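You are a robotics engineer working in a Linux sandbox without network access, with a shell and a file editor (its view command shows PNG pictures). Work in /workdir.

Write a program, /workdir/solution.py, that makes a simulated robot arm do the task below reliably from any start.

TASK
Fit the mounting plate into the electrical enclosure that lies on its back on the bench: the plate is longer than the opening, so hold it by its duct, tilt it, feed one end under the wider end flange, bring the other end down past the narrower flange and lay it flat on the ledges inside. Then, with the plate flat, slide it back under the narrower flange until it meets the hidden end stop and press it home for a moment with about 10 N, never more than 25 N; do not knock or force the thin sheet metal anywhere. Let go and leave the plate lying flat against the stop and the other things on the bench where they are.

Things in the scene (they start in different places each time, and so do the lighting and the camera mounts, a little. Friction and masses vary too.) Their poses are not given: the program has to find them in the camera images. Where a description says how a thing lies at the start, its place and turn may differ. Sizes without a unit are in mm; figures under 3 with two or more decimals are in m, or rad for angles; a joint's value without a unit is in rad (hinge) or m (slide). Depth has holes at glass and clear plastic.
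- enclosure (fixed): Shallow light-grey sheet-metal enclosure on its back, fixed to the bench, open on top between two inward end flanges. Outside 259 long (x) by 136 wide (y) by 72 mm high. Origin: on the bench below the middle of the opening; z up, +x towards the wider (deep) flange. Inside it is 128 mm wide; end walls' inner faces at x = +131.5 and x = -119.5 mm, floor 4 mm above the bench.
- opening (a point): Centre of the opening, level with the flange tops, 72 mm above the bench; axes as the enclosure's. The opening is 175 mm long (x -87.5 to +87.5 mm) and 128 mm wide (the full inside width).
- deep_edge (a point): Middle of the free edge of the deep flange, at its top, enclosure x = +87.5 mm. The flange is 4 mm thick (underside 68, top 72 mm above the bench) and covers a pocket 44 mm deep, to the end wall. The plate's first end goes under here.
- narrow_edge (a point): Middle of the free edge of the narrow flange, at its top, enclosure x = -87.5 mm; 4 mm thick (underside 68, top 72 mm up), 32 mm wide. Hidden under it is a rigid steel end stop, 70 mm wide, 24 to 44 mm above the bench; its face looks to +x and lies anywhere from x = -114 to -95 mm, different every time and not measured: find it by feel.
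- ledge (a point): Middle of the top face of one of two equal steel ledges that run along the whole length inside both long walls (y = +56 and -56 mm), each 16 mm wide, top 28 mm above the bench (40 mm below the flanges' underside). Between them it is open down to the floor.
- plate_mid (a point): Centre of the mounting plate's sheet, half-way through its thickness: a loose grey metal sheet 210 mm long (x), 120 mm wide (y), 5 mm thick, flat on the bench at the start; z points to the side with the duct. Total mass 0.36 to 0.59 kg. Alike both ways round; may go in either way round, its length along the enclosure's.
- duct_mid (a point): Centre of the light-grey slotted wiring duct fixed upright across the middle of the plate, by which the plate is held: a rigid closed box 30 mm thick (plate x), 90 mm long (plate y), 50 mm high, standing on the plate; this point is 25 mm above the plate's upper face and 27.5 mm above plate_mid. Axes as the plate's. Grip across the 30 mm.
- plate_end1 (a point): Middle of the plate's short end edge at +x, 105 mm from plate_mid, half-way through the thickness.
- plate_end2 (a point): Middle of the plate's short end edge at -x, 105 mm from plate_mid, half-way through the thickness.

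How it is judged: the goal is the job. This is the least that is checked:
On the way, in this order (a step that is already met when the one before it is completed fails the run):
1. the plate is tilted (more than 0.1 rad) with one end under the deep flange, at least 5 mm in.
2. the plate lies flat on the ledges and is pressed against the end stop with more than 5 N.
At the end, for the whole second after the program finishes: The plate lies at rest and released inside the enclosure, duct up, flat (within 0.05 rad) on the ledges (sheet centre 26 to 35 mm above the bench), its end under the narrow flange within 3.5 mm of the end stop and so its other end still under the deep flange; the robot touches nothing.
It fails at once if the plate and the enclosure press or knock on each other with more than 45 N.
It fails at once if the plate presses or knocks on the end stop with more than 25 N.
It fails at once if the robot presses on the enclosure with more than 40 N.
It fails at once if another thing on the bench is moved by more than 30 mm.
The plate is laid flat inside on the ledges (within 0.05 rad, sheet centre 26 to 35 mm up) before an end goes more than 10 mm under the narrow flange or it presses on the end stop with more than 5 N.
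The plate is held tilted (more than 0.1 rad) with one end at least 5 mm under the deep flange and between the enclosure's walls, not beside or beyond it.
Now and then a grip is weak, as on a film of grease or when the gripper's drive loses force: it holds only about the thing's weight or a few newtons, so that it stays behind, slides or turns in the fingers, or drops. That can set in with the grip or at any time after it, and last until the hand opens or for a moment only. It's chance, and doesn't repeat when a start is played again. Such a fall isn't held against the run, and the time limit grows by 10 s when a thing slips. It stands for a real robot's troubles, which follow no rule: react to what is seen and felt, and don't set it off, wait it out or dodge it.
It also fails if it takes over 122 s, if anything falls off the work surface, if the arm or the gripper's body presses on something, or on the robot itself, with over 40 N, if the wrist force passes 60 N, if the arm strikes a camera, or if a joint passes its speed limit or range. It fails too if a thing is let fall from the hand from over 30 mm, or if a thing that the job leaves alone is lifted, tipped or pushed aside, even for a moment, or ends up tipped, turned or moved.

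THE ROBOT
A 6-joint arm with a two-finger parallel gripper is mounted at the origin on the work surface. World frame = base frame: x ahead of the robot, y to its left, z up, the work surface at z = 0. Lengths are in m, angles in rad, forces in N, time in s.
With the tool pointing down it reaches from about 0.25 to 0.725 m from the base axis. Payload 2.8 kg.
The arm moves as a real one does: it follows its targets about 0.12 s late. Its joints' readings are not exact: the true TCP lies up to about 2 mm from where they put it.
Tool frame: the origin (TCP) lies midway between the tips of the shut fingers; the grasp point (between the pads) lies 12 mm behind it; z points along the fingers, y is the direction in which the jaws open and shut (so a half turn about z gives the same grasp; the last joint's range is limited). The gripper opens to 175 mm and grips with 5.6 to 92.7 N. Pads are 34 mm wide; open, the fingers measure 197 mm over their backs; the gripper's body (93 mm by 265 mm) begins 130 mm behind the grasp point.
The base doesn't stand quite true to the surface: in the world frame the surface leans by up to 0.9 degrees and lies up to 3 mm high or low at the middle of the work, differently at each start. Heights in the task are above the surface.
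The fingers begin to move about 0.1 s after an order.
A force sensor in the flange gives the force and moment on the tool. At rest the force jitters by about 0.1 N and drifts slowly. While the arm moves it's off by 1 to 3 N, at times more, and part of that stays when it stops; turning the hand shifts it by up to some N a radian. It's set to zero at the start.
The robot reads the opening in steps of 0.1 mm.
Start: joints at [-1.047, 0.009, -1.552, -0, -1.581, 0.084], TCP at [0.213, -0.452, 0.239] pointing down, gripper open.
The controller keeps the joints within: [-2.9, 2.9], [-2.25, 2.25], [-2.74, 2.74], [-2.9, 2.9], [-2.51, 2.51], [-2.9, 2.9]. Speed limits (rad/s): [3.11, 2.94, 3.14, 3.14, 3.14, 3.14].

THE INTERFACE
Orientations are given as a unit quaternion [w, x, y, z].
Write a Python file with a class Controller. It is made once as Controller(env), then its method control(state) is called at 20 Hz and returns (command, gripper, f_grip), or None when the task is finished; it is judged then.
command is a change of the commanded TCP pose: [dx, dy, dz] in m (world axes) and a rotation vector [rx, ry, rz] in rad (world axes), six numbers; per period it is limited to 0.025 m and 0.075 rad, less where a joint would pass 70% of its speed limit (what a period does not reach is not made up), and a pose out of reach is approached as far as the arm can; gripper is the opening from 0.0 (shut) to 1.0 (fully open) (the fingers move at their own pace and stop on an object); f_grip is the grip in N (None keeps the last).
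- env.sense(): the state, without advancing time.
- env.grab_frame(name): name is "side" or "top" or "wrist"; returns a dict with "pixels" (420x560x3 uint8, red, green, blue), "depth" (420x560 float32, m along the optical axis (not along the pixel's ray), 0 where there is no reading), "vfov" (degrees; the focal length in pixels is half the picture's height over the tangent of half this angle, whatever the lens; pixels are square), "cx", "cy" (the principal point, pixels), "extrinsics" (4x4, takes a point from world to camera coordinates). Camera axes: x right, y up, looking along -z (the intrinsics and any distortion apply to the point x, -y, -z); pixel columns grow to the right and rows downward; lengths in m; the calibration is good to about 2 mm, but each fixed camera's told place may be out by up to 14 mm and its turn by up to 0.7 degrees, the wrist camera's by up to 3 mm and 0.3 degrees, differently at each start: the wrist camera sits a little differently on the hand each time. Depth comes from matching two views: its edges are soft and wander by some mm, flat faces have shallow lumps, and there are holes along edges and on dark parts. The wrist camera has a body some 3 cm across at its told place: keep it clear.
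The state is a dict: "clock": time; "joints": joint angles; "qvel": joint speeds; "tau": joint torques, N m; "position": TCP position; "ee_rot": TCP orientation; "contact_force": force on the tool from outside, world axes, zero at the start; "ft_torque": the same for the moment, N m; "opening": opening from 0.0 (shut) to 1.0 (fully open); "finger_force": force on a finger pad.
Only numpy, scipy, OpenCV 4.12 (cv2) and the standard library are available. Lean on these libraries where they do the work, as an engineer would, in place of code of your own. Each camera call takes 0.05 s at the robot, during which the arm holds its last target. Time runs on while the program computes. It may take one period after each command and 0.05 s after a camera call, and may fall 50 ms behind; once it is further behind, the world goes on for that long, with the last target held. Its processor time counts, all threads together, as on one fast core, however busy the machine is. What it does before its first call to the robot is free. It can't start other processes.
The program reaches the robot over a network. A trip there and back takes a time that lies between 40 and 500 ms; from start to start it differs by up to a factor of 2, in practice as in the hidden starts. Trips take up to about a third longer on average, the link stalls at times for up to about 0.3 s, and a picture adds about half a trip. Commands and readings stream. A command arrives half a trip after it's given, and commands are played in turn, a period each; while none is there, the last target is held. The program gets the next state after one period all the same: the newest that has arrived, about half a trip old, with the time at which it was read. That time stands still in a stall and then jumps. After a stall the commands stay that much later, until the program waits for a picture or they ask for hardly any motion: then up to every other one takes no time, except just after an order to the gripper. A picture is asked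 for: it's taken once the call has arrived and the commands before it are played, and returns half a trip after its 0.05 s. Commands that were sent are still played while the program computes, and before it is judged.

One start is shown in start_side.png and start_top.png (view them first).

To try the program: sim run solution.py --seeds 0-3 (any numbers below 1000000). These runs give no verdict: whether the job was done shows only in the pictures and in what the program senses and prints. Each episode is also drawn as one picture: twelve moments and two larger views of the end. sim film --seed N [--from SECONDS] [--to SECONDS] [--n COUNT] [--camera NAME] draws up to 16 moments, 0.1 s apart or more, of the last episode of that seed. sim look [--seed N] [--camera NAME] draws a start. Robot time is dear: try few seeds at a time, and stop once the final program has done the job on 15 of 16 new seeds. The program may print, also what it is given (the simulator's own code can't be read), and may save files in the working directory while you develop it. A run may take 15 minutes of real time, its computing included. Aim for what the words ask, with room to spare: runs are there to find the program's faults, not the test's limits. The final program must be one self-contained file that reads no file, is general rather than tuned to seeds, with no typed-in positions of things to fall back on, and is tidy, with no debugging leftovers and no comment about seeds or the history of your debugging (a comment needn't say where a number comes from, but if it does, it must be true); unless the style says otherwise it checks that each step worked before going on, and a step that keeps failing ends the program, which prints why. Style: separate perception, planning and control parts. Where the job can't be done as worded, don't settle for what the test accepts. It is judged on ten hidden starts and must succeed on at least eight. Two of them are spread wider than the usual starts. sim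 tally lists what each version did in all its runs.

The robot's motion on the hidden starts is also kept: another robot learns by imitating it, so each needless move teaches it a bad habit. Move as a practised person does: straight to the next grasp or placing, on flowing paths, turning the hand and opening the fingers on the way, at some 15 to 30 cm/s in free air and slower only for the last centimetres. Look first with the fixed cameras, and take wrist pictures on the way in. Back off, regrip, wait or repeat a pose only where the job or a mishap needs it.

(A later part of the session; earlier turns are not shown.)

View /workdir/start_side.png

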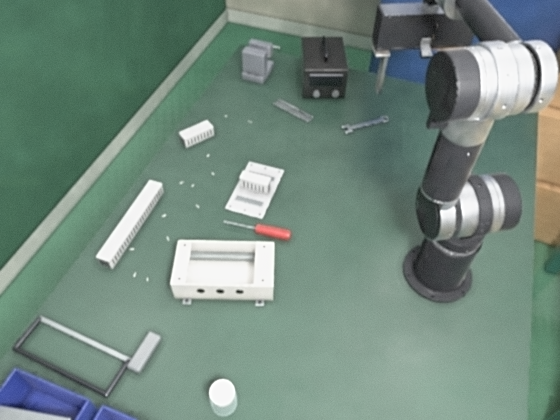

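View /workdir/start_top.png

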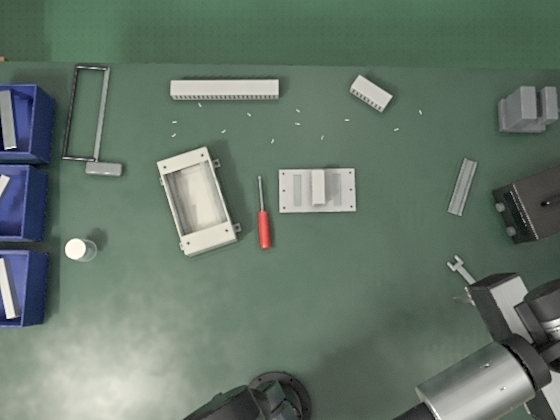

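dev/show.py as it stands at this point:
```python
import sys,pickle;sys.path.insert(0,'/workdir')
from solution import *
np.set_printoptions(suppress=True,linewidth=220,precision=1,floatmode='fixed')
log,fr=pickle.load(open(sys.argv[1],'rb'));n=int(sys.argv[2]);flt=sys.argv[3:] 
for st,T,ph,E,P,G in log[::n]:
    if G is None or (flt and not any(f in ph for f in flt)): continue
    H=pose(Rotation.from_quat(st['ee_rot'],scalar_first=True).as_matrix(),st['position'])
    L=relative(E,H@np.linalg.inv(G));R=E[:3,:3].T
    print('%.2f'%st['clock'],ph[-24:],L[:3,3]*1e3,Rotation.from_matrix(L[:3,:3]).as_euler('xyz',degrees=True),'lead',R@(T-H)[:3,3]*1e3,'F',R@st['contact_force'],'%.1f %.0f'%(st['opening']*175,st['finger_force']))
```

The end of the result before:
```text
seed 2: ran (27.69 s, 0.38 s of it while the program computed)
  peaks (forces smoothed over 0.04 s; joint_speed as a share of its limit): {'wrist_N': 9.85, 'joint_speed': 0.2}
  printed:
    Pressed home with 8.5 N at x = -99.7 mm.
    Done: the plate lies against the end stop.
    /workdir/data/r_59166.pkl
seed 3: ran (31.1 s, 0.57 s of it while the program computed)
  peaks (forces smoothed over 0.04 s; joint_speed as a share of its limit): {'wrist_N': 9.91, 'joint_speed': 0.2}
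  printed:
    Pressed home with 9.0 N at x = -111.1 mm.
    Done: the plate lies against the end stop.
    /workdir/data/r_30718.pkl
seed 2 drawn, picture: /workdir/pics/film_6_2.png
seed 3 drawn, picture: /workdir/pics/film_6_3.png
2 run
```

```bash
cd /workdir; python3 dev/show.py data/r_59166.pkl 4 pick carry insert press let_go;  python3 dev/show.py data/r_30718.pkl 4 set_down press let_go
```

View /workdir/pics/film_6_2.png

```text
3.59 fit_plate/pick/move [-316.2  338.1  114.1] [ -0.1   0.0 -56.0] lead [  1.4   2.0 -10.3] F [ 0.5 -1.1  0.2] 66.0 0
3.80 fit_plate/pick/move [-316.1  338.1  113.6] [ -0.0   0.0 -56.0] lead [  5.5   7.3 -42.7] F [ 0.8 -1.3  0.6] 66.0 0
3.99 fit_plate/pick/move [-314.9  338.5  101.7] [ -0.1   0.0 -56.6] lead [  5.6   8.4 -62.0] F [ 0.5 -2.5  1.5] 66.0 0
4.20 fit_plate/pick/move [-309.0  343.7   65.7] [  0.4  -0.1 -58.1] lead [ -0.2   3.4 -52.6] F [ 1.9 -1.4  0.2] 66.0 0
4.39 fit_plate/pick/move [-308.7  345.6   36.2] [  0.3  -0.1 -58.5] lead [ -0.5   1.5 -34.8] F [ 1.2 -1.0  0.1] 66.0 0
4.60 te/pick/close/wait_until [-308.3  346.3   10.0] [  0.4  -0.1 -58.6] lead [ -0.8   0.8 -10.0] F [ 0.7 -1.4 -0.6] 66.0 0
4.79 te/pick/close/wait_until [-308.7  346.4    0.5] [  0.3  -0.1 -58.6] lead [-0.4  0.7 -0.5] F [ 0.7 -1.8 -0.4] 66.0 0
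4.99 te/pick/close/wait_until [-309.2  346.4   -0.4] [  0.3  -0.0 -58.6] lead [0.1 0.7 0.4] F [ 0.9 -1.6  0.1] 55.7 0
5.20 fit_plate/carry/move [-309.3  346.7   -0.4] [  0.3  -0.0 -58.6] lead [0.2 0.4 0.7] F [ 1.2 -2.4  0.8] 29.9 30
5.40 fit_plate/carry/move [-309.3  346.7   -0.4] [  0.3  -0.0 -58.6] lead [0.1 0.4 8.7] F [ 1.1 -2.0  1.1] 29.9 30
5.59 fit_plate/carry/move [-309.3  346.8   -0.4] [  0.3  -0.0 -58.6] lead [ 0.1  0.3 32.8] F [ 1.1 -2.1  0.9] 29.9 30
5.79 fit_plate/carry/move [-305.4  347.5    3.2] [  0.8  -0.2 -58.6] lead [-3.5 -0.6 60.6] F [ 2.2 -1.6 -8.2] 29.9 30
5.99 fit_plate/carry/move [-308.3  346.8   31.6] [  0.4  -0.1 -58.6] lead [ 5.9 -7.1 58.5] F [ 0.9 -1.5 -5.9] 29.9 30
6.19 fit_plate/carry/move [-309.1  346.6   64.6] [  0.2   0.0 -58.6] lead [ 30.0 -32.3  37.3] F [ 0.9 -1.4 -5.0] 29.9 30
6.39 fit_plate/carry/move [-304.0  340.5   91.0] [ -0.3   0.4 -57.2] lead [ 57.6 -62.1  14.4] F [-0.7 -0.2 -4.9] 29.9 30
6.59 fit_plate/carry/move [-278.4  314.7  102.8] [ -1.1   1.1 -52.4] lead [ 65.4 -73.1   5.5] F [ 0.2 -0.4 -5.4] 29.9 30
6.79 fit_plate/carry/move [-245.7  278.5  107.1] [ -2.4   2.6 -45.9] lead [ 65.9 -73.6   4.1] F [ 0.9 -2.3 -5.6] 29.9 30
7.00 fit_plate/carry/move [-211.1  240.1  110.2] [ -3.3   4.5 -38.8] lead [ 64.5 -71.9   3.8] F [ 0.7 -1.4 -5.4] 29.9 30
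7.20 fit_plate/carry/move [-178.0  203.5  113.1] [ -3.9   6.6 -32.1] lead [ 64.6 -71.9   3.8] F [ 1.6 -1.1 -5.6] 29.9 30
7.39 fit_plate/carry/move [-146.3  168.3  115.9] [ -3.9   8.7 -25.6] lead [ 66.1 -73.5   3.9] F [ 2.4 -1.2 -5.8] 29.9 30
7.60 fit_plate/carry/move [-111.9  130.1  118.9] [ -3.5  11.2 -18.5] lead [ 63.5 -70.5   3.7] F [ 1.7 -1.1 -5.0] 29.9 30
7.80 fit_plate/carry/move [-78.9  93.4 121.9] [ -2.5  13.5 -11.7] lead [ 50.6 -56.2   2.6] F [ 2.9 -0.8 -5.2] 29.9 30
7.99 fit_plate/carry/move [-49.4  58.3 125.4] [-1.6 15.6 -5.4] lead [ 25.4 -26.3  -0.4] F [ 4.1 -2.5 -5.4] 29.9 30
8.19 fit_plate/insert/move [-28.0  35.6 129.6] [ 0.0 17.0 -1.0] lead [ 3.8 -4.6 -1.8] F [ 3.5 -2.1 -5.9] 29.9 30
8.88 fit_plate/insert/move [-23.6  30.6 127.7] [ 0.6 17.3  0.2] lead [-0.7 -8.1 -2.8] F [ 2.3 -0.9 -5.8] 29.9 30
9.07 fit_plate/insert/move [-23.5  30.1 127.5] [ 0.6 17.3  0.2] lead [ -0.8 -23.8  -8.8] F [ 2.6 -0.5 -5.5] 29.9 30
9.28 fit_plate/insert/move [-23.3  21.9 124.6] [ 0.6 17.2  0.1] lead [ -1.0 -21.8 -17.0] F [ 2.2 -0.4 -5.9] 29.9 30
9.47 fit_plate/insert/move [-23.5   6.0 117.9] [ 0.2 17.2  0.2] lead [ -0.7  -6.0 -24.2] F [ 2.7 -1.9 -5.5] 29.9 30
9.68 fit_plate/insert/move [-24.1  -1.9 108.0] [ 0.0 17.0  0.3] lead [  2.9   1.8 -25.6] F [ 2.7 -1.8 -4.6] 29.9 30
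9.88 fit_plate/insert/move [-22.7  -2.5  94.0] [-0.1 16.5  0.3] lead [ 12.2   2.4 -15.7] F [ 2.8 -1.0 -6.4] 29.9 30
10.08 fit_plate/insert/move [-20.1  -0.1  81.8] [ 0.1 16.0  0.0] lead [21.3  0.1 -6.6] F [ 1.9 -1.1 -5.2] 29.9 30
10.28 fit_plate/insert/move [-9.9  1.0 76.0] [ 0.2 15.6  0.0] lead [22.8 -0.9 -4.0] F [ 2.4 -1.0 -6.5] 29.9 30
10.47 fit_plate/insert/move [ 2.4 -0.7 74.4] [ 0.0 15.4  0.1] lead [19.6  0.7 -6.7] F [ 2.8 -0.9 -6.2] 29.9 30
10.68 fit_plate/insert/move [14.2 -1.0 71.5] [-0.0 15.1  0.1] lead [  8.2   1.0 -11.6] F [ 2.3 -2.0 -5.7] 29.9 30
10.88 fit_plate/insert/move [24.6 -1.9 67.3] [-0.1 14.1  0.3] lead [ -3.3   1.9 -14.2] F [ 4.1 -0.1 -5.6] 29.9 30
11.07 fit_plate/insert/move [24.8 -2.4 59.6] [-0.2 11.7  0.3] lead [ -4.8   2.4 -12.6] F [ 2.5 -1.6 -4.9] 29.9 30
11.28 fit_plate/insert/move [22.9 -1.3 51.7] [-0.1  8.7  0.1] lead [ -4.3   1.3 -10.8] F [ 3.4 -1.4 -4.7] 29.9 30
11.47 fit_plate/insert/move [21.7 -1.1 46.1] [-0.1  6.0  0.1] lead [ -4.4   1.1 -10.8] F [ 2.7 -0.7 -5.0] 29.9 30
11.68 fit_plate/insert/move [20.3 -0.9 40.1] [-0.0  3.2  0.1] lead [-3.0  0.9 -6.5] F [ 3.0 -0.5 -5.4] 29.9 30
11.88 it_plate/insert/set_down [18.6 -0.6 34.4] [0.0 0.7 0.0] lead [-0.7  0.6 -1.0] F [ 1.9 -1.0 -5.5] 29.9 30
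12.07 it_plate/insert/set_down [18.6 -0.5 33.0] [0.0 0.0 0.1] lead [-0.6  0.5 -0.4] F [ 2.4 -1.0 -5.2] 29.9 30
12.28 it_plate/insert/set_down [18.9 -0.7 33.0] [-0.0 -0.0  0.1] lead [-0.9  0.7 -1.0] F [ 2.4 -1.2 -5.3] 29.9 30
12.47 it_plate/insert/set_down [18.9 -0.6 33.0] [-0.0 -0.0  0.1] lead [-0.9  0.6 -1.1] F [ 2.6 -1.1 -5.2] 29.9 30
12.68 it_plate/insert/set_down [19.0 -0.4 32.4] [ 0.0 -0.0  0.1] lead [-1.0  0.4 -0.9] F [ 2.7 -0.9 -5.2] 29.9 30
12.88 it_plate/insert/set_down [18.7 -0.9 32.2] [-0.0 -0.0  0.1] lead [-0.7  0.9 -0.9] F [ 2.7 -0.9 -5.2] 29.9 30
13.08 it_plate/insert/set_down [18.4 -1.4 32.0] [-0.1  0.0  0.1] lead [-0.4  1.4 -0.9] F [ 2.4 -0.9 -5.6] 29.9 30
13.28 it_plate/insert/set_down [18.5 -1.2 31.6] [-0.1  0.0  0.1] lead [-0.5  1.2 -0.9] F [ 2.4 -1.5 -2.2] 29.9 30
13.47 it_plate/insert/set_down [18.5 -1.2 31.4] [-0.1  0.0  0.1] lead [-0.5  1.2 -0.8] F [ 1.7 -1.7  0.7] 29.9 30
13.68 it_plate/insert/set_down [18.5 -1.3 31.0] [-0.1  0.0  0.1] lead [-0.5  1.2 -0.3] F [ 1.6 -2.4  3.7] 29.9 30
13.88 it_plate/insert/set_down [18.5 -1.3 30.9] [-0.1  0.0  0.1] lead [-0.5  1.3 -0.1] F [ 2.2 -3.1  5.3] 29.9 30
14.08 it_plate/insert/set_down [18.5 -1.3 30.9] [-0.1  0.0  0.1] lead [-0.5  1.3  0.0] F [ 2.4 -3.0  5.5] 29.9 30
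14.28 it_plate/insert/set_down [18.5 -1.2 30.9] [-0.1  0.0  0.1] lead [-0.5  1.2  0.2] F [ 2.2 -2.9  5.4] 29.9 30
14.47 it_plate/insert/set_down [18.5 -1.2 30.9] [-0.1  0.0  0.1] lead [-0.5  1.2  0.3] F [ 2.1 -3.0  5.5] 29.9 30
14.68 it_plate/insert/set_down [18.5 -1.3 30.9] [-0.1  0.0  0.1] lead [-0.5  1.2  0.5] F [ 2.3 -3.1  5.2] 29.9 30
14.88 it_plate/insert/set_down [18.5 -1.2 30.9] [-0.1  0.0  0.1] lead [-0.5  1.2  0.6] F [ 2.4 -3.0  5.2] 29.9 30
15.07 it_plate/insert/set_down [18.5 -1.3 31.0] [-0.1  0.0  0.1] lead [-0.5  1.3  0.7] F [ 2.3 -3.0  5.5] 29.9 30
15.28 it_plate/insert/set_down [18.5 -1.3 30.9] [-0.1  0.0  0.1] lead [-0.5  1.3  0.9] F [ 2.5 -3.0  5.6] 29.9 30
15.47 it_plate/insert/set_down [18.5 -1.3 30.9] [-0.1  0.0  0.1] lead [-0.5  1.3  1.0] F [ 2.4 -2.9  5.6] 29.9 30
15.68 it_plate/insert/set_down [18.5 -1.3 30.9] [-0.1  0.0  0.1] lead [-0.5  1.2  1.2] F [ 2.2 -3.2  5.6] 29.9 30
15.88 it_plate/insert/set_down [18.5 -1.3 30.9] [-0.1  0.0  0.1] lead [-0.5  1.3  1.3] F [ 2.6 -2.9  5.4] 29.9 30
16.07 it_plate/insert/set_down [18.5 -1.2 30.9] [-0.1  0.0  0.1] lead [-0.5  1.2  1.5] F [ 2.4 -3.1  5.6] 29.9 30
16.27 it_plate/insert/set_down [18.5 -1.2 30.9] [-0.1  0.0  0.1] lead [-0.5  1.2  1.6] F [ 2.3 -2.6  5.6] 29.9 30
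16.48 it_plate/insert/set_down [18.5 -1.3 30.9] [-0.1  0.0  0.1] lead [-0.5  1.2  1.8] F [ 2.1 -3.1  5.4] 29.9 30
16.68 it_plate/insert/set_down [18.5 -1.3 30.9] [-0.1  0.0  0.1] lead [-0.5  1.3  1.9] F [ 2.4 -2.8  5.7] 29.9 30
16.88 it_plate/insert/set_down [18.5 -1.2 30.9] [-0.1  0.0  0.1] lead [-0.5  1.2  2.1] F [ 2.4 -3.0  5.6] 29.9 30
17.07 it_plate/insert/set_down [18.5 -1.3 30.9] [-0.1  0.0  0.1] lead [-0.5  1.2  2.2] F [ 2.1 -2.9  5.6] 29.9 30
17.28 it_plate/insert/set_down [18.5 -1.3 30.9] [-0.1  0.0  0.1] lead [-0.5  1.3  2.4] F [ 2.3 -2.8  5.5] 29.9 30
17.48 it_plate/insert/set_down [18.5 -1.3 30.9] [-0.1  0.0  0.1] lead [-0.5  1.2  2.5] F [ 2.3 -3.2  5.5] 29.9 30
17.68 it_plate/insert/set_down [18.5 -1.3 30.9] [-0.1  0.0  0.1] lead [-0.5  1.2  2.6] F [ 2.4 -3.0  5.3] 29.9 30
18.32 ess_home/slide_and_press [20.8 -6.7 30.6] [ 0.1 -0.1 -0.0] lead [-2.0 -1.2  0.2] F [ 2.0 -2.4  0.0] 29.9 30
18.52 ess_home/slide_and_press [21.0 -6.4 31.1] [ 0.1 -0.2  0.0] lead [-2.3 -1.5 -0.4] F [ 3.3 -1.6 -5.9] 29.9 30
18.73 ess_home/slide_and_press [19.6 -7.4 32.6] [-0.0 -0.1  0.0] lead [-1.7 -0.4 -1.9] F [ 2.5 -1.4 -5.2] 29.9 30
18.92 ess_home/slide_and_press [19.1 -7.5 32.9] [-0.0 -0.1  0.0] lead [-1.7 -0.4 -2.3] F [ 2.9 -1.3 -5.4] 29.9 30
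18.97 ess_home/slide_and_press [18.9 -7.5 33.1] [-0.0 -0.1 -0.0] lead [-1.7 -0.3 -2.5] F [ 3.0 -1.7 -5.6] 29.9 30
19.32 ess_home/slide_and_press [17.6 -7.9 33.9] [-0.1 -0.0 -0.0] lead [-1.7 -0.0 -3.4] F [ 3.4 -1.4 -5.6] 29.9 30
19.52 ess_home/slide_and_press [16.9 -8.1 34.1] [-0.1 -0.0 -0.0] lead [-1.7  0.2 -3.6] F [ 2.9 -1.4 -5.5] 29.9 30
19.73 ess_home/slide_and_press [15.9 -7.7 33.2] [-0.1 -0.1 -0.0] lead [-1.7 -0.2 -2.8] F [ 2.8 -0.8 -5.6] 29.9 30
19.92 ess_home/slide_and_press [15.4 -7.6 33.0] [-0.1 -0.1 -0.0] lead [-1.7 -0.2 -2.6] F [ 3.0 -1.2 -5.6] 29.9 30
20.11 ess_home/slide_and_press [14.5 -7.6 32.8] [-0.0 -0.1 -0.0] lead [-1.7 -0.3 -2.5] F [ 2.9 -1.2 -6.0] 29.9 30
20.32 ess_home/slide_and_press [13.9 -7.7 32.8] [-0.1 -0.1 -0.0] lead [-1.7 -0.2 -2.6] F [ 3.0 -1.3 -5.4] 29.9 30
20.52 ess_home/slide_and_press [13.1 -7.5 32.7] [-0.0 -0.1 -0.0] lead [-1.7 -0.3 -2.5] F [ 2.8 -1.2 -6.0] 29.9 30
20.73 ess_home/slide_and_press [12.4 -7.6 32.7] [-0.0 -0.1 -0.0] lead [-1.7 -0.3 -2.6] F [ 2.6 -1.4 -5.8] 29.9 30
20.93 ess_home/slide_and_press [11.6 -7.6 32.5] [-0.0 -0.1 -0.0] lead [-1.7 -0.3 -2.5] F [ 2.9 -1.3 -5.6] 29.9 30
21.12 ess_home/slide_and_press [10.9 -7.7 32.6] [-0.1 -0.1 -0.0] lead [-1.7 -0.2 -2.6] F [ 3.0 -1.3 -5.4] 29.9 30
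21.32 ess_home/slide_and_press [10.2 -7.6 32.4] [-0.0 -0.1 -0.0] lead [-1.7 -0.3 -2.5] F [ 2.9 -1.3 -5.5] 29.9 30
21.51 ess_home/slide_and_press [ 9.5 -7.6 32.4] [-0.0 -0.1 -0.0] lead [-1.7 -0.3 -2.5] F [ 2.9 -1.3 -5.6] 29.9 30
21.72 ess_home/slide_and_press [ 8.7 -7.6 32.3] [-0.0 -0.1 -0.0] lead [-1.7 -0.3 -2.5] F [ 2.7 -0.9 -5.0] 29.9 30
21.92 ess_home/slide_and_press [ 7.9 -7.7 32.3] [-0.1 -0.1 -0.0] lead [-1.7 -0.2 -2.6] F [ 2.3 -1.0 -5.4] 29.9 30
22.12 ess_home/slide_and_press [ 7.2 -7.5 32.2] [-0.0 -0.1 -0.0] lead [-1.7 -0.4 -2.5] F [ 2.4 -1.0 -5.3] 29.9 30
22.32 ess_home/slide_and_press [ 6.4 -7.5 32.2] [-0.0 -0.1 -0.0] lead [-1.7 -0.3 -2.5] F [ 2.7 -1.2 -5.5] 29.9 30
22.52 ess_home/slide_and_press [ 5.7 -7.6 32.1] [-0.0 -0.1 -0.0] lead [-1.7 -0.3 -2.5] F [ 2.4 -0.9 -5.5] 29.9 30
22.72 ess_home/slide_and_press [ 5.3 -7.4 32.0] [-0.0 -0.1 -0.0] lead [-1.7 -0.4 -2.5] F [ 5.0 -1.3 -5.3] 29.9 30
22.92 ess_home/slide_and_press [ 5.3 -7.4 31.8] [-0.0 -0.2 -0.0] lead [-1.8 -0.5 -2.3] F [ 8.7 -1.2 -4.3] 29.9 30
23.12 ess_home/slide_and_press [ 5.3 -7.3 31.6] [ 0.0 -0.2 -0.0] lead [-1.9 -0.5 -2.2] F [ 9.5 -0.9 -4.2] 29.9 30
23.32 ess_home/slide_and_press [ 5.3 -7.3 31.6] [ 0.0 -0.2 -0.0] lead [-2.0 -0.6 -2.1] F [ 9.8 -1.0 -4.2] 29.9 30
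23.52 ess_home/slide_and_press [ 5.3 -7.3 31.5] [ 0.0 -0.3 -0.0] lead [-2.1 -0.6 -2.1] F [10.3 -1.0 -3.9] 29.9 30
23.72 ess_home/slide_and_press [ 5.3 -7.3 31.5] [ 0.0 -0.3 -0.0] lead [-2.2 -0.6 -2.1] F [10.7 -0.9 -3.7] 29.9 30
23.92 ess_home/slide_and_press [ 5.3 -7.3 31.4] [ 0.0 -0.3 -0.0] lead [-2.3 -0.6 -2.1] F [11.0 -0.9 -3.6] 29.9 30
24.12 ess_home/slide_and_press [ 5.3 -7.3 31.4] [ 0.0 -0.3 -0.0] lead [-2.4 -0.6 -2.0] F [10.8 -1.3 -3.5] 29.9 30
24.32 ess_home/slide_and_press [ 5.3 -7.2 31.3] [ 0.0 -0.3 -0.0] lead [-2.4 -0.6 -2.0] F [11.3 -1.0 -3.8] 29.9 30
24.52 ess_home/slide_and_press [ 5.3 -7.2 31.3] [ 0.0 -0.3 -0.0] lead [-2.5 -0.6 -2.0] F [11.6 -1.1 -3.6] 29.9 30
24.73 et_go/release/wait_until [ 5.3 -7.2 31.3] [ 0.0 -0.3 -0.0] lead [-2.5 -0.6 -2.0] F [11.7 -1.2 -3.4] 29.9 30
24.91 et_go/release/wait_until [ 5.3 -7.2 31.2] [ 0.0 -0.3 -0.0] lead [-2.5 -0.6 -1.9] F [11.9 -1.3 -3.4] 29.9 30
25.12 fit_plate/let_go/move [ 3.4 -7.5 32.3] [-0.0 -0.2 -0.1] lead [-0.6 -0.4  3.6] F [ 2.7 -1.1 -0.2] 63.4 0
25.32 fit_plate/let_go/move [ 2.9 -7.7 32.3] [-0.1 -0.1 -0.0] lead [-0.1 -0.6 33.0] F [ 2.8 -1.2 -0.5] 66.0 0
25.52 fit_plate/let_go/move [ 2.9 -7.5 37.8] [ 0.0 -0.1 -0.0] lead [-0.1 -1.1 60.1] F [ 2.6 -0.9 -1.3] 66.0 0
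25.73 fit_plate/let_go/move [ 2.4 -8.4 69.0] [-0.1 -0.1  0.0] lead [ 0.3 -0.4 40.1] F [ 3.2 -1.1  0.2] 66.0 0
13.22 it_plate/insert/set_down [18.5  0.7 37.2] [ 0.0  1.9 -0.0] lead [-0.9 -0.7 -3.8] F [ 0.1  0.7 -5.5] 29.9 30
13.43 it_plate/insert/set_down [17.6  0.4 32.9] [-0.0  0.2 -0.0] lead [ 0.4 -0.4  0.1] F [-0.3  0.5 -6.0] 29.9 30
13.62 it_plate/insert/set_down [18.0  0.7 33.1] [ 0.0  0.0 -0.1] lead [ 0.0 -0.7 -0.9] F [-0.1  0.5 -6.0] 29.9 30
13.82 it_plate/insert/set_down [18.0  0.6 33.1] [ 0.0  0.0 -0.1] lead [ 0.0 -0.6 -1.0] F [-0.2  0.7 -6.0] 29.9 30
14.03 it_plate/insert/set_down [18.0  0.6 33.1] [ 0.0  0.0 -0.1] lead [ 0.0 -0.6 -1.1] F [-0.2  0.7 -5.7] 29.9 30
14.22 it_plate/insert/set_down [18.1  0.6 32.5] [-0.0 -0.0 -0.1] lead [-0.1 -0.6 -0.9] F [-0.3  0.4 -5.9] 29.9 30
14.42 it_plate/insert/set_down [17.6  0.9 32.3] [ 0.0  0.0 -0.1] lead [ 0.4 -0.9 -0.9] F [-0.1  0.6 -5.8] 29.9 30
14.62 it_plate/insert/set_down [17.2  1.0 32.0] [ 0.0  0.1 -0.1] lead [ 0.7 -1.0 -0.9] F [ 0.0  0.4 -6.1] 29.9 30
14.82 it_plate/insert/set_down [17.3  1.0 31.6] [ 0.0  0.1 -0.1] lead [ 0.7 -1.0 -0.9] F [ 0.1  0.2 -6.0] 29.9 30
15.03 it_plate/insert/set_down [17.7  0.8 31.1] [ 0.0  0.0 -0.1] lead [ 0.3 -0.8 -0.9] F [ 0.3  0.5 -6.3] 29.9 30
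15.22 it_plate/insert/set_down [17.7  0.8 30.6] [ 0.0  0.0 -0.1] lead [ 0.3 -0.8 -0.9] F [ 0.2  0.6 -4.8] 29.9 30
15.42 it_plate/insert/set_down [17.6  0.9 30.6] [ 0.0  0.1 -0.1] lead [ 0.4 -0.8 -0.9] F [ 0.8  0.2 -0.0] 29.9 30
15.62 it_plate/insert/set_down [17.5  0.9 30.5] [ 0.0  0.1 -0.1] lead [ 0.5 -0.9 -0.8] F [ 1.5 -0.6  7.8] 29.9 30
15.82 it_plate/insert/set_down [17.5  0.9 30.6] [ 0.0  0.1 -0.1] lead [ 0.5 -0.9 -0.6] F [ 1.6 -0.4  8.1] 29.9 30
16.02 it_plate/insert/set_down [17.5  0.9 30.6] [ 0.0  0.1 -0.1] lead [ 0.5 -0.9 -0.4] F [ 2.0 -0.5  7.8] 29.9 30
16.23 it_plate/insert/set_down [17.5  0.9 30.6] [ 0.0  0.1 -0.1] lead [ 0.5 -0.9 -0.2] F [ 1.8 -0.7  7.8] 29.9 30
16.43 it_plate/insert/set_down [17.5  0.9 30.5] [ 0.0  0.1 -0.1] lead [ 0.5 -0.9 -0.0] F [ 1.8 -0.5  7.7] 29.9 30
16.62 it_plate/insert/set_down [17.5  0.9 30.5] [ 0.0  0.1 -0.1] lead [ 0.5 -0.9  0.2] F [ 1.6 -0.5  8.0] 29.9 30
16.82 it_plate/insert/set_down [17.5  0.9 30.6] [ 0.0  0.1 -0.1] lead [ 0.5 -0.9  0.3] F [ 1.6 -0.5  7.9] 29.9 30
17.02 it_plate/insert/set_down [17.5  0.9 30.5] [ 0.0  0.1 -0.1] lead [ 0.5 -0.9  0.5] F [ 1.4 -0.6  7.8] 29.9 30
17.23 it_plate/insert/set_down [17.5  1.0 30.5] [ 0.0  0.1 -0.1] lead [ 0.5 -0.9  0.7] F [ 1.8 -0.7  8.0] 29.9 30
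17.43 it_plate/insert/set_down [17.5  0.9 30.5] [ 0.0  0.1 -0.1] lead [ 0.5 -0.9  0.9] F [ 1.8 -0.6  8.1] 29.9 30
17.62 it_plate/insert/set_down [17.5  1.0 30.6] [ 0.0  0.1 -0.1] lead [ 0.5 -1.0  1.1] F [ 1.8 -0.4  7.8] 29.9 30
17.82 it_plate/insert/set_down [17.5  0.9 30.5] [ 0.0  0.1 -0.1] lead [ 0.5 -0.9  1.3] F [ 1.7 -0.8  7.6] 29.9 30
18.02 it_plate/insert/set_down [17.5  1.0 30.5] [ 0.0  0.1 -0.1] lead [ 0.5 -0.9  1.5] F [ 1.9 -0.5  8.0] 29.9 30
18.22 it_plate/insert/set_down [17.5  0.9 30.5] [ 0.0  0.1 -0.1] lead [ 0.5 -0.9  1.7] F [ 1.5 -0.5  8.0] 29.9 30
18.43 it_plate/insert/set_down [17.5  1.0 30.6] [ 0.0  0.1 -0.1] lead [ 0.5 -0.9  1.9] F [ 1.7 -0.6  8.1] 29.9 30
18.62 it_plate/insert/set_down [17.5  0.9 30.5] [ 0.0  0.1 -0.1] lead [ 0.5 -0.9  2.1] F [ 1.6 -0.7  8.0] 29.9 30
18.82 it_plate/insert/set_down [17.5  0.9 30.6] [ 0.0  0.1 -0.1] lead [ 0.5 -0.9  2.3] F [ 1.6 -0.7  7.9] 29.9 30
19.02 it_plate/insert/set_down [17.5  0.9 30.5] [ 0.0  0.1 -0.1] lead [ 0.5 -0.9  2.5] F [ 1.3 -0.5  8.2] 29.9 30
19.23 ess_home/slide_and_press [17.5  8.7 30.9] [-0.1  0.1  0.2] lead [-0.6 -0.0  0.0] F [ 1.2 -0.2  7.2] 29.9 30
19.87 ess_home/slide_and_press [17.5  8.7 30.9] [-0.1  0.1  0.2] lead [-1.7 -0.0  0.2] F [0.4 0.1 6.8] 29.9 30
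20.07 ess_home/slide_and_press [17.2  8.4 31.2] [-0.1  0.1  0.2] lead [-1.7  0.2 -0.0] F [ 0.3  0.4 -6.1] 29.9 30
20.27 ess_home/slide_and_press [16.2  8.4 32.8] [-0.1  0.1  0.3] lead [-1.7  0.2 -1.6] F [ 0.4  1.0 -6.0] 29.9 30
20.47 ess_home/slide_and_press [15.6  8.6 33.5] [-0.1  0.1  0.2] lead [-1.7  0.1 -2.4] F [ 0.3  0.5 -6.2] 29.9 30
20.67 ess_home/slide_and_press [14.7  8.5 33.5] [-0.1  0.0  0.2] lead [-1.7  0.1 -2.5] F [ 0.2  0.8 -6.2] 29.9 30
20.87 ess_home/slide_and_press [14.1  8.5 33.6] [-0.1  0.0  0.2] lead [-1.7  0.1 -2.6] F [-0.1  0.5 -5.9] 29.9 30
21.07 ess_home/slide_and_press [13.2  8.5 33.5] [-0.1  0.0  0.2] lead [-1.7  0.1 -2.6] F [-0.1  0.6 -6.4] 29.9 30
21.27 ess_home/slide_and_press [12.4  8.6 33.5] [-0.1  0.1  0.2] lead [-1.7  0.1 -2.7] F [ 0.1  0.4 -6.4] 29.9 30
21.47 ess_home/slide_and_press [11.8  8.5 33.3] [-0.1  0.0  0.2] lead [-1.7  0.2 -2.6] F [-0.0  0.5 -6.0] 29.9 30
21.67 ess_home/slide_and_press [10.8  8.5 33.4] [-0.1  0.1  0.2] lead [-1.7  0.1 -2.7] F [-0.1  0.4 -5.9] 29.9 30
21.87 ess_home/slide_and_press [10.3  8.5 33.2] [-0.1  0.0  0.2] lead [-1.7  0.2 -2.6] F [ 0.0  0.8 -5.9] 29.9 30
22.07 ess_home/slide_and_press [ 9.3  8.5 33.2] [-0.1  0.1  0.2] lead [-1.7  0.1 -2.6] F [-0.3  0.3 -6.0] 29.9 30
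22.26 ess_home/slide_and_press [ 8.8  8.5 33.1] [-0.1  0.0  0.2] lead [-1.7  0.2 -2.6] F [ 0.0  0.4 -5.7] 29.9 30
22.47 ess_home/slide_and_press [ 7.8  8.6 33.1] [-0.1  0.1  0.2] lead [-1.7  0.1 -2.6] F [ 0.0  0.4 -5.7] 29.9 30
22.67 ess_home/slide_and_press [ 7.2  8.5 33.0] [-0.1  0.0  0.2] lead [-1.7  0.2 -2.6] F [ 0.0  0.5 -5.5] 29.9 30
22.87 ess_home/slide_and_press [ 6.3  8.5 32.9] [-0.1  0.1  0.2] lead [-1.7  0.2 -2.6] F [-0.0  0.3 -6.1] 29.9 30
23.07 ess_home/slide_and_press [ 5.6  8.5 32.9] [-0.1  0.0  0.2] lead [-1.7  0.2 -2.6] F [-0.4  0.3 -5.9] 29.9 30
23.27 ess_home/slide_and_press [ 4.8  8.5 32.8] [-0.1  0.1  0.2] lead [-1.7  0.1 -2.6] F [-0.3  0.3 -5.9] 29.9 30
23.47 ess_home/slide_and_press [ 4.0  8.5 32.8] [-0.1  0.1  0.2] lead [-1.7  0.2 -2.6] F [-0.3  0.2 -6.2] 29.9 30
23.67 ess_home/slide_and_press [ 3.4  8.5 32.7] [-0.2  0.0  0.2] lead [-1.7  0.2 -2.6] F [-0.1  0.4 -6.2] 29.9 30
23.87 ess_home/slide_and_press [ 2.4  8.5 32.7] [-0.2  0.1  0.2] lead [-1.7  0.2 -2.6] F [-0.2  0.3 -5.7] 29.9 30
24.07 ess_home/slide_and_press [ 1.9  8.5 32.5] [-0.2  0.0  0.2] lead [-1.7  0.2 -2.6] F [ 0.0  0.1 -6.0] 29.9 30
24.26 ess_home/slide_and_press [ 0.9  8.5 32.5] [-0.2  0.1  0.2] lead [-1.7  0.1 -2.6] F [ 0.1  0.3 -5.8] 29.9 30
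24.46 ess_home/slide_and_press [ 0.3  8.5 32.5] [-0.2  0.0  0.2] lead [-1.7  0.2 -2.6] F [ 0.3  0.0 -5.9] 29.9 30
24.67 ess_home/slide_and_press [-0.6  8.5 32.4] [-0.2  0.1  0.2] lead [-1.7  0.2 -2.6] F [-0.3  0.5 -5.9] 29.9 30
24.87 ess_home/slide_and_press [-1.2  8.5 32.3] [-0.2  0.0  0.2] lead [-1.7  0.2 -2.6] F [ 0.2  0.1 -6.0] 29.9 30
25.07 ess_home/slide_and_press [-2.1  8.5 32.3] [-0.2  0.1  0.2] lead [-1.7  0.2 -2.6] F [-0.2  0.2 -6.0] 29.9 30
25.26 ess_home/slide_and_press [-2.8  8.5 32.2] [-0.2  0.0  0.2] lead [-1.7  0.2 -2.6] F [-0.0  0.6 -6.1] 29.9 30
25.46 ess_home/slide_and_press [-3.6  8.5 32.1] [-0.2  0.1  0.2] lead [-1.7  0.2 -2.6] F [ 0.2  0.2 -6.0] 29.9 30
25.67 ess_home/slide_and_press [-4.4  8.5 32.1] [-0.2  0.1  0.2] lead [-1.7  0.2 -2.6] F [-0.2  0.6 -5.9] 29.9 30
25.87 ess_home/slide_and_press [-5.2  8.5 32.0] [-0.2  0.1  0.2] lead [-1.7  0.2 -2.6] F [ 0.0  0.8 -5.8] 29.9 30
26.07 ess_home/slide_and_press [-6.0  8.4 32.0] [-0.2  0.1  0.2] lead [-1.7  0.2 -2.6] F [-0.0  0.3 -6.3] 29.9 30
26.27 ess_home/slide_and_press [-6.1  8.3 31.7] [-0.2 -0.0  0.2] lead [-1.7  0.4 -2.4] F [ 2.5  0.2 -5.7] 29.9 30
26.47 ess_home/slide_and_press [-6.1  8.1 31.5] [-0.2 -0.1  0.2] lead [-1.9  0.5 -2.3] F [ 5.8  0.5 -4.9] 29.9 30
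26.67 ess_home/slide_and_press [-6.1  8.1 31.4] [-0.2 -0.1  0.2] lead [-2.0  0.6 -2.2] F [ 6.1  0.9 -5.0] 29.9 30
26.87 ess_home/slide_and_press [-6.1  8.0 31.3] [-0.2 -0.1  0.2] lead [-2.1  0.6 -2.1] F [ 6.6  0.8 -5.1] 29.9 30
27.07 ess_home/slide_and_press [-6.1  8.0 31.2] [-0.3 -0.2  0.2] lead [-2.2  0.6 -2.1] F [ 7.1  1.1 -4.6] 29.9 30
27.27 ess_home/slide_and_press [-6.1  8.0 31.2] [-0.3 -0.2  0.2] lead [-2.3  0.6 -2.2] F [ 7.7  1.0 -3.7] 29.9 30
27.47 ess_home/slide_and_press [-6.1  8.0 31.2] [-0.3 -0.2  0.2] lead [-2.4  0.6 -2.2] F [ 8.3  0.9 -3.5] 29.9 30
27.67 ess_home/slide_and_press [-6.1  8.0 31.2] [-0.3 -0.2  0.2] lead [-2.5  0.6 -2.2] F [ 8.8  1.1 -3.0] 29.9 30
27.86 ess_home/slide_and_press [-6.1  8.0 31.2] [-0.3 -0.2  0.2] lead [-2.5  0.6 -2.2] F [ 9.1  1.3 -2.7] 29.9 30
28.07 et_go/release/wait_until [-6.1  8.0 31.2] [-0.3 -0.2  0.2] lead [-2.5  0.6 -2.2] F [ 9.5  1.4 -2.4] 29.9 30
28.27 et_go/release/wait_until [-6.1  8.0 31.2] [-0.3 -0.2  0.2] lead [-2.5  0.6 -2.2] F [ 9.8  1.3 -2.1] 29.9 30
28.47 fit_plate/let_go/move [-8.2  8.3 32.3] [-0.2 -0.0  0.2] lead [-0.5  0.3 -2.3] F [-0.3  0.2 -0.4] 53.4 0
28.67 fit_plate/let_go/move [-9.0  8.5 32.3] [-0.1  0.1  0.3] lead [-0.0  0.1 15.7] F [-0.1  0.5 -0.5] 65.8 0
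28.87 fit_plate/let_go/move [-9.7  8.8 33.1] [-0.1  0.2  0.3] lead [ 0.2 -0.4 49.6] F [-0.7  0.5 -1.7] 66.0 0
29.07 fit_plate/let_go/move [-8.7  8.0 53.2] [-0.2 -0.1  0.3] lead [-1.2  0.2 53.1] F [-0.3  1.0 -1.7] 66.0 0
```

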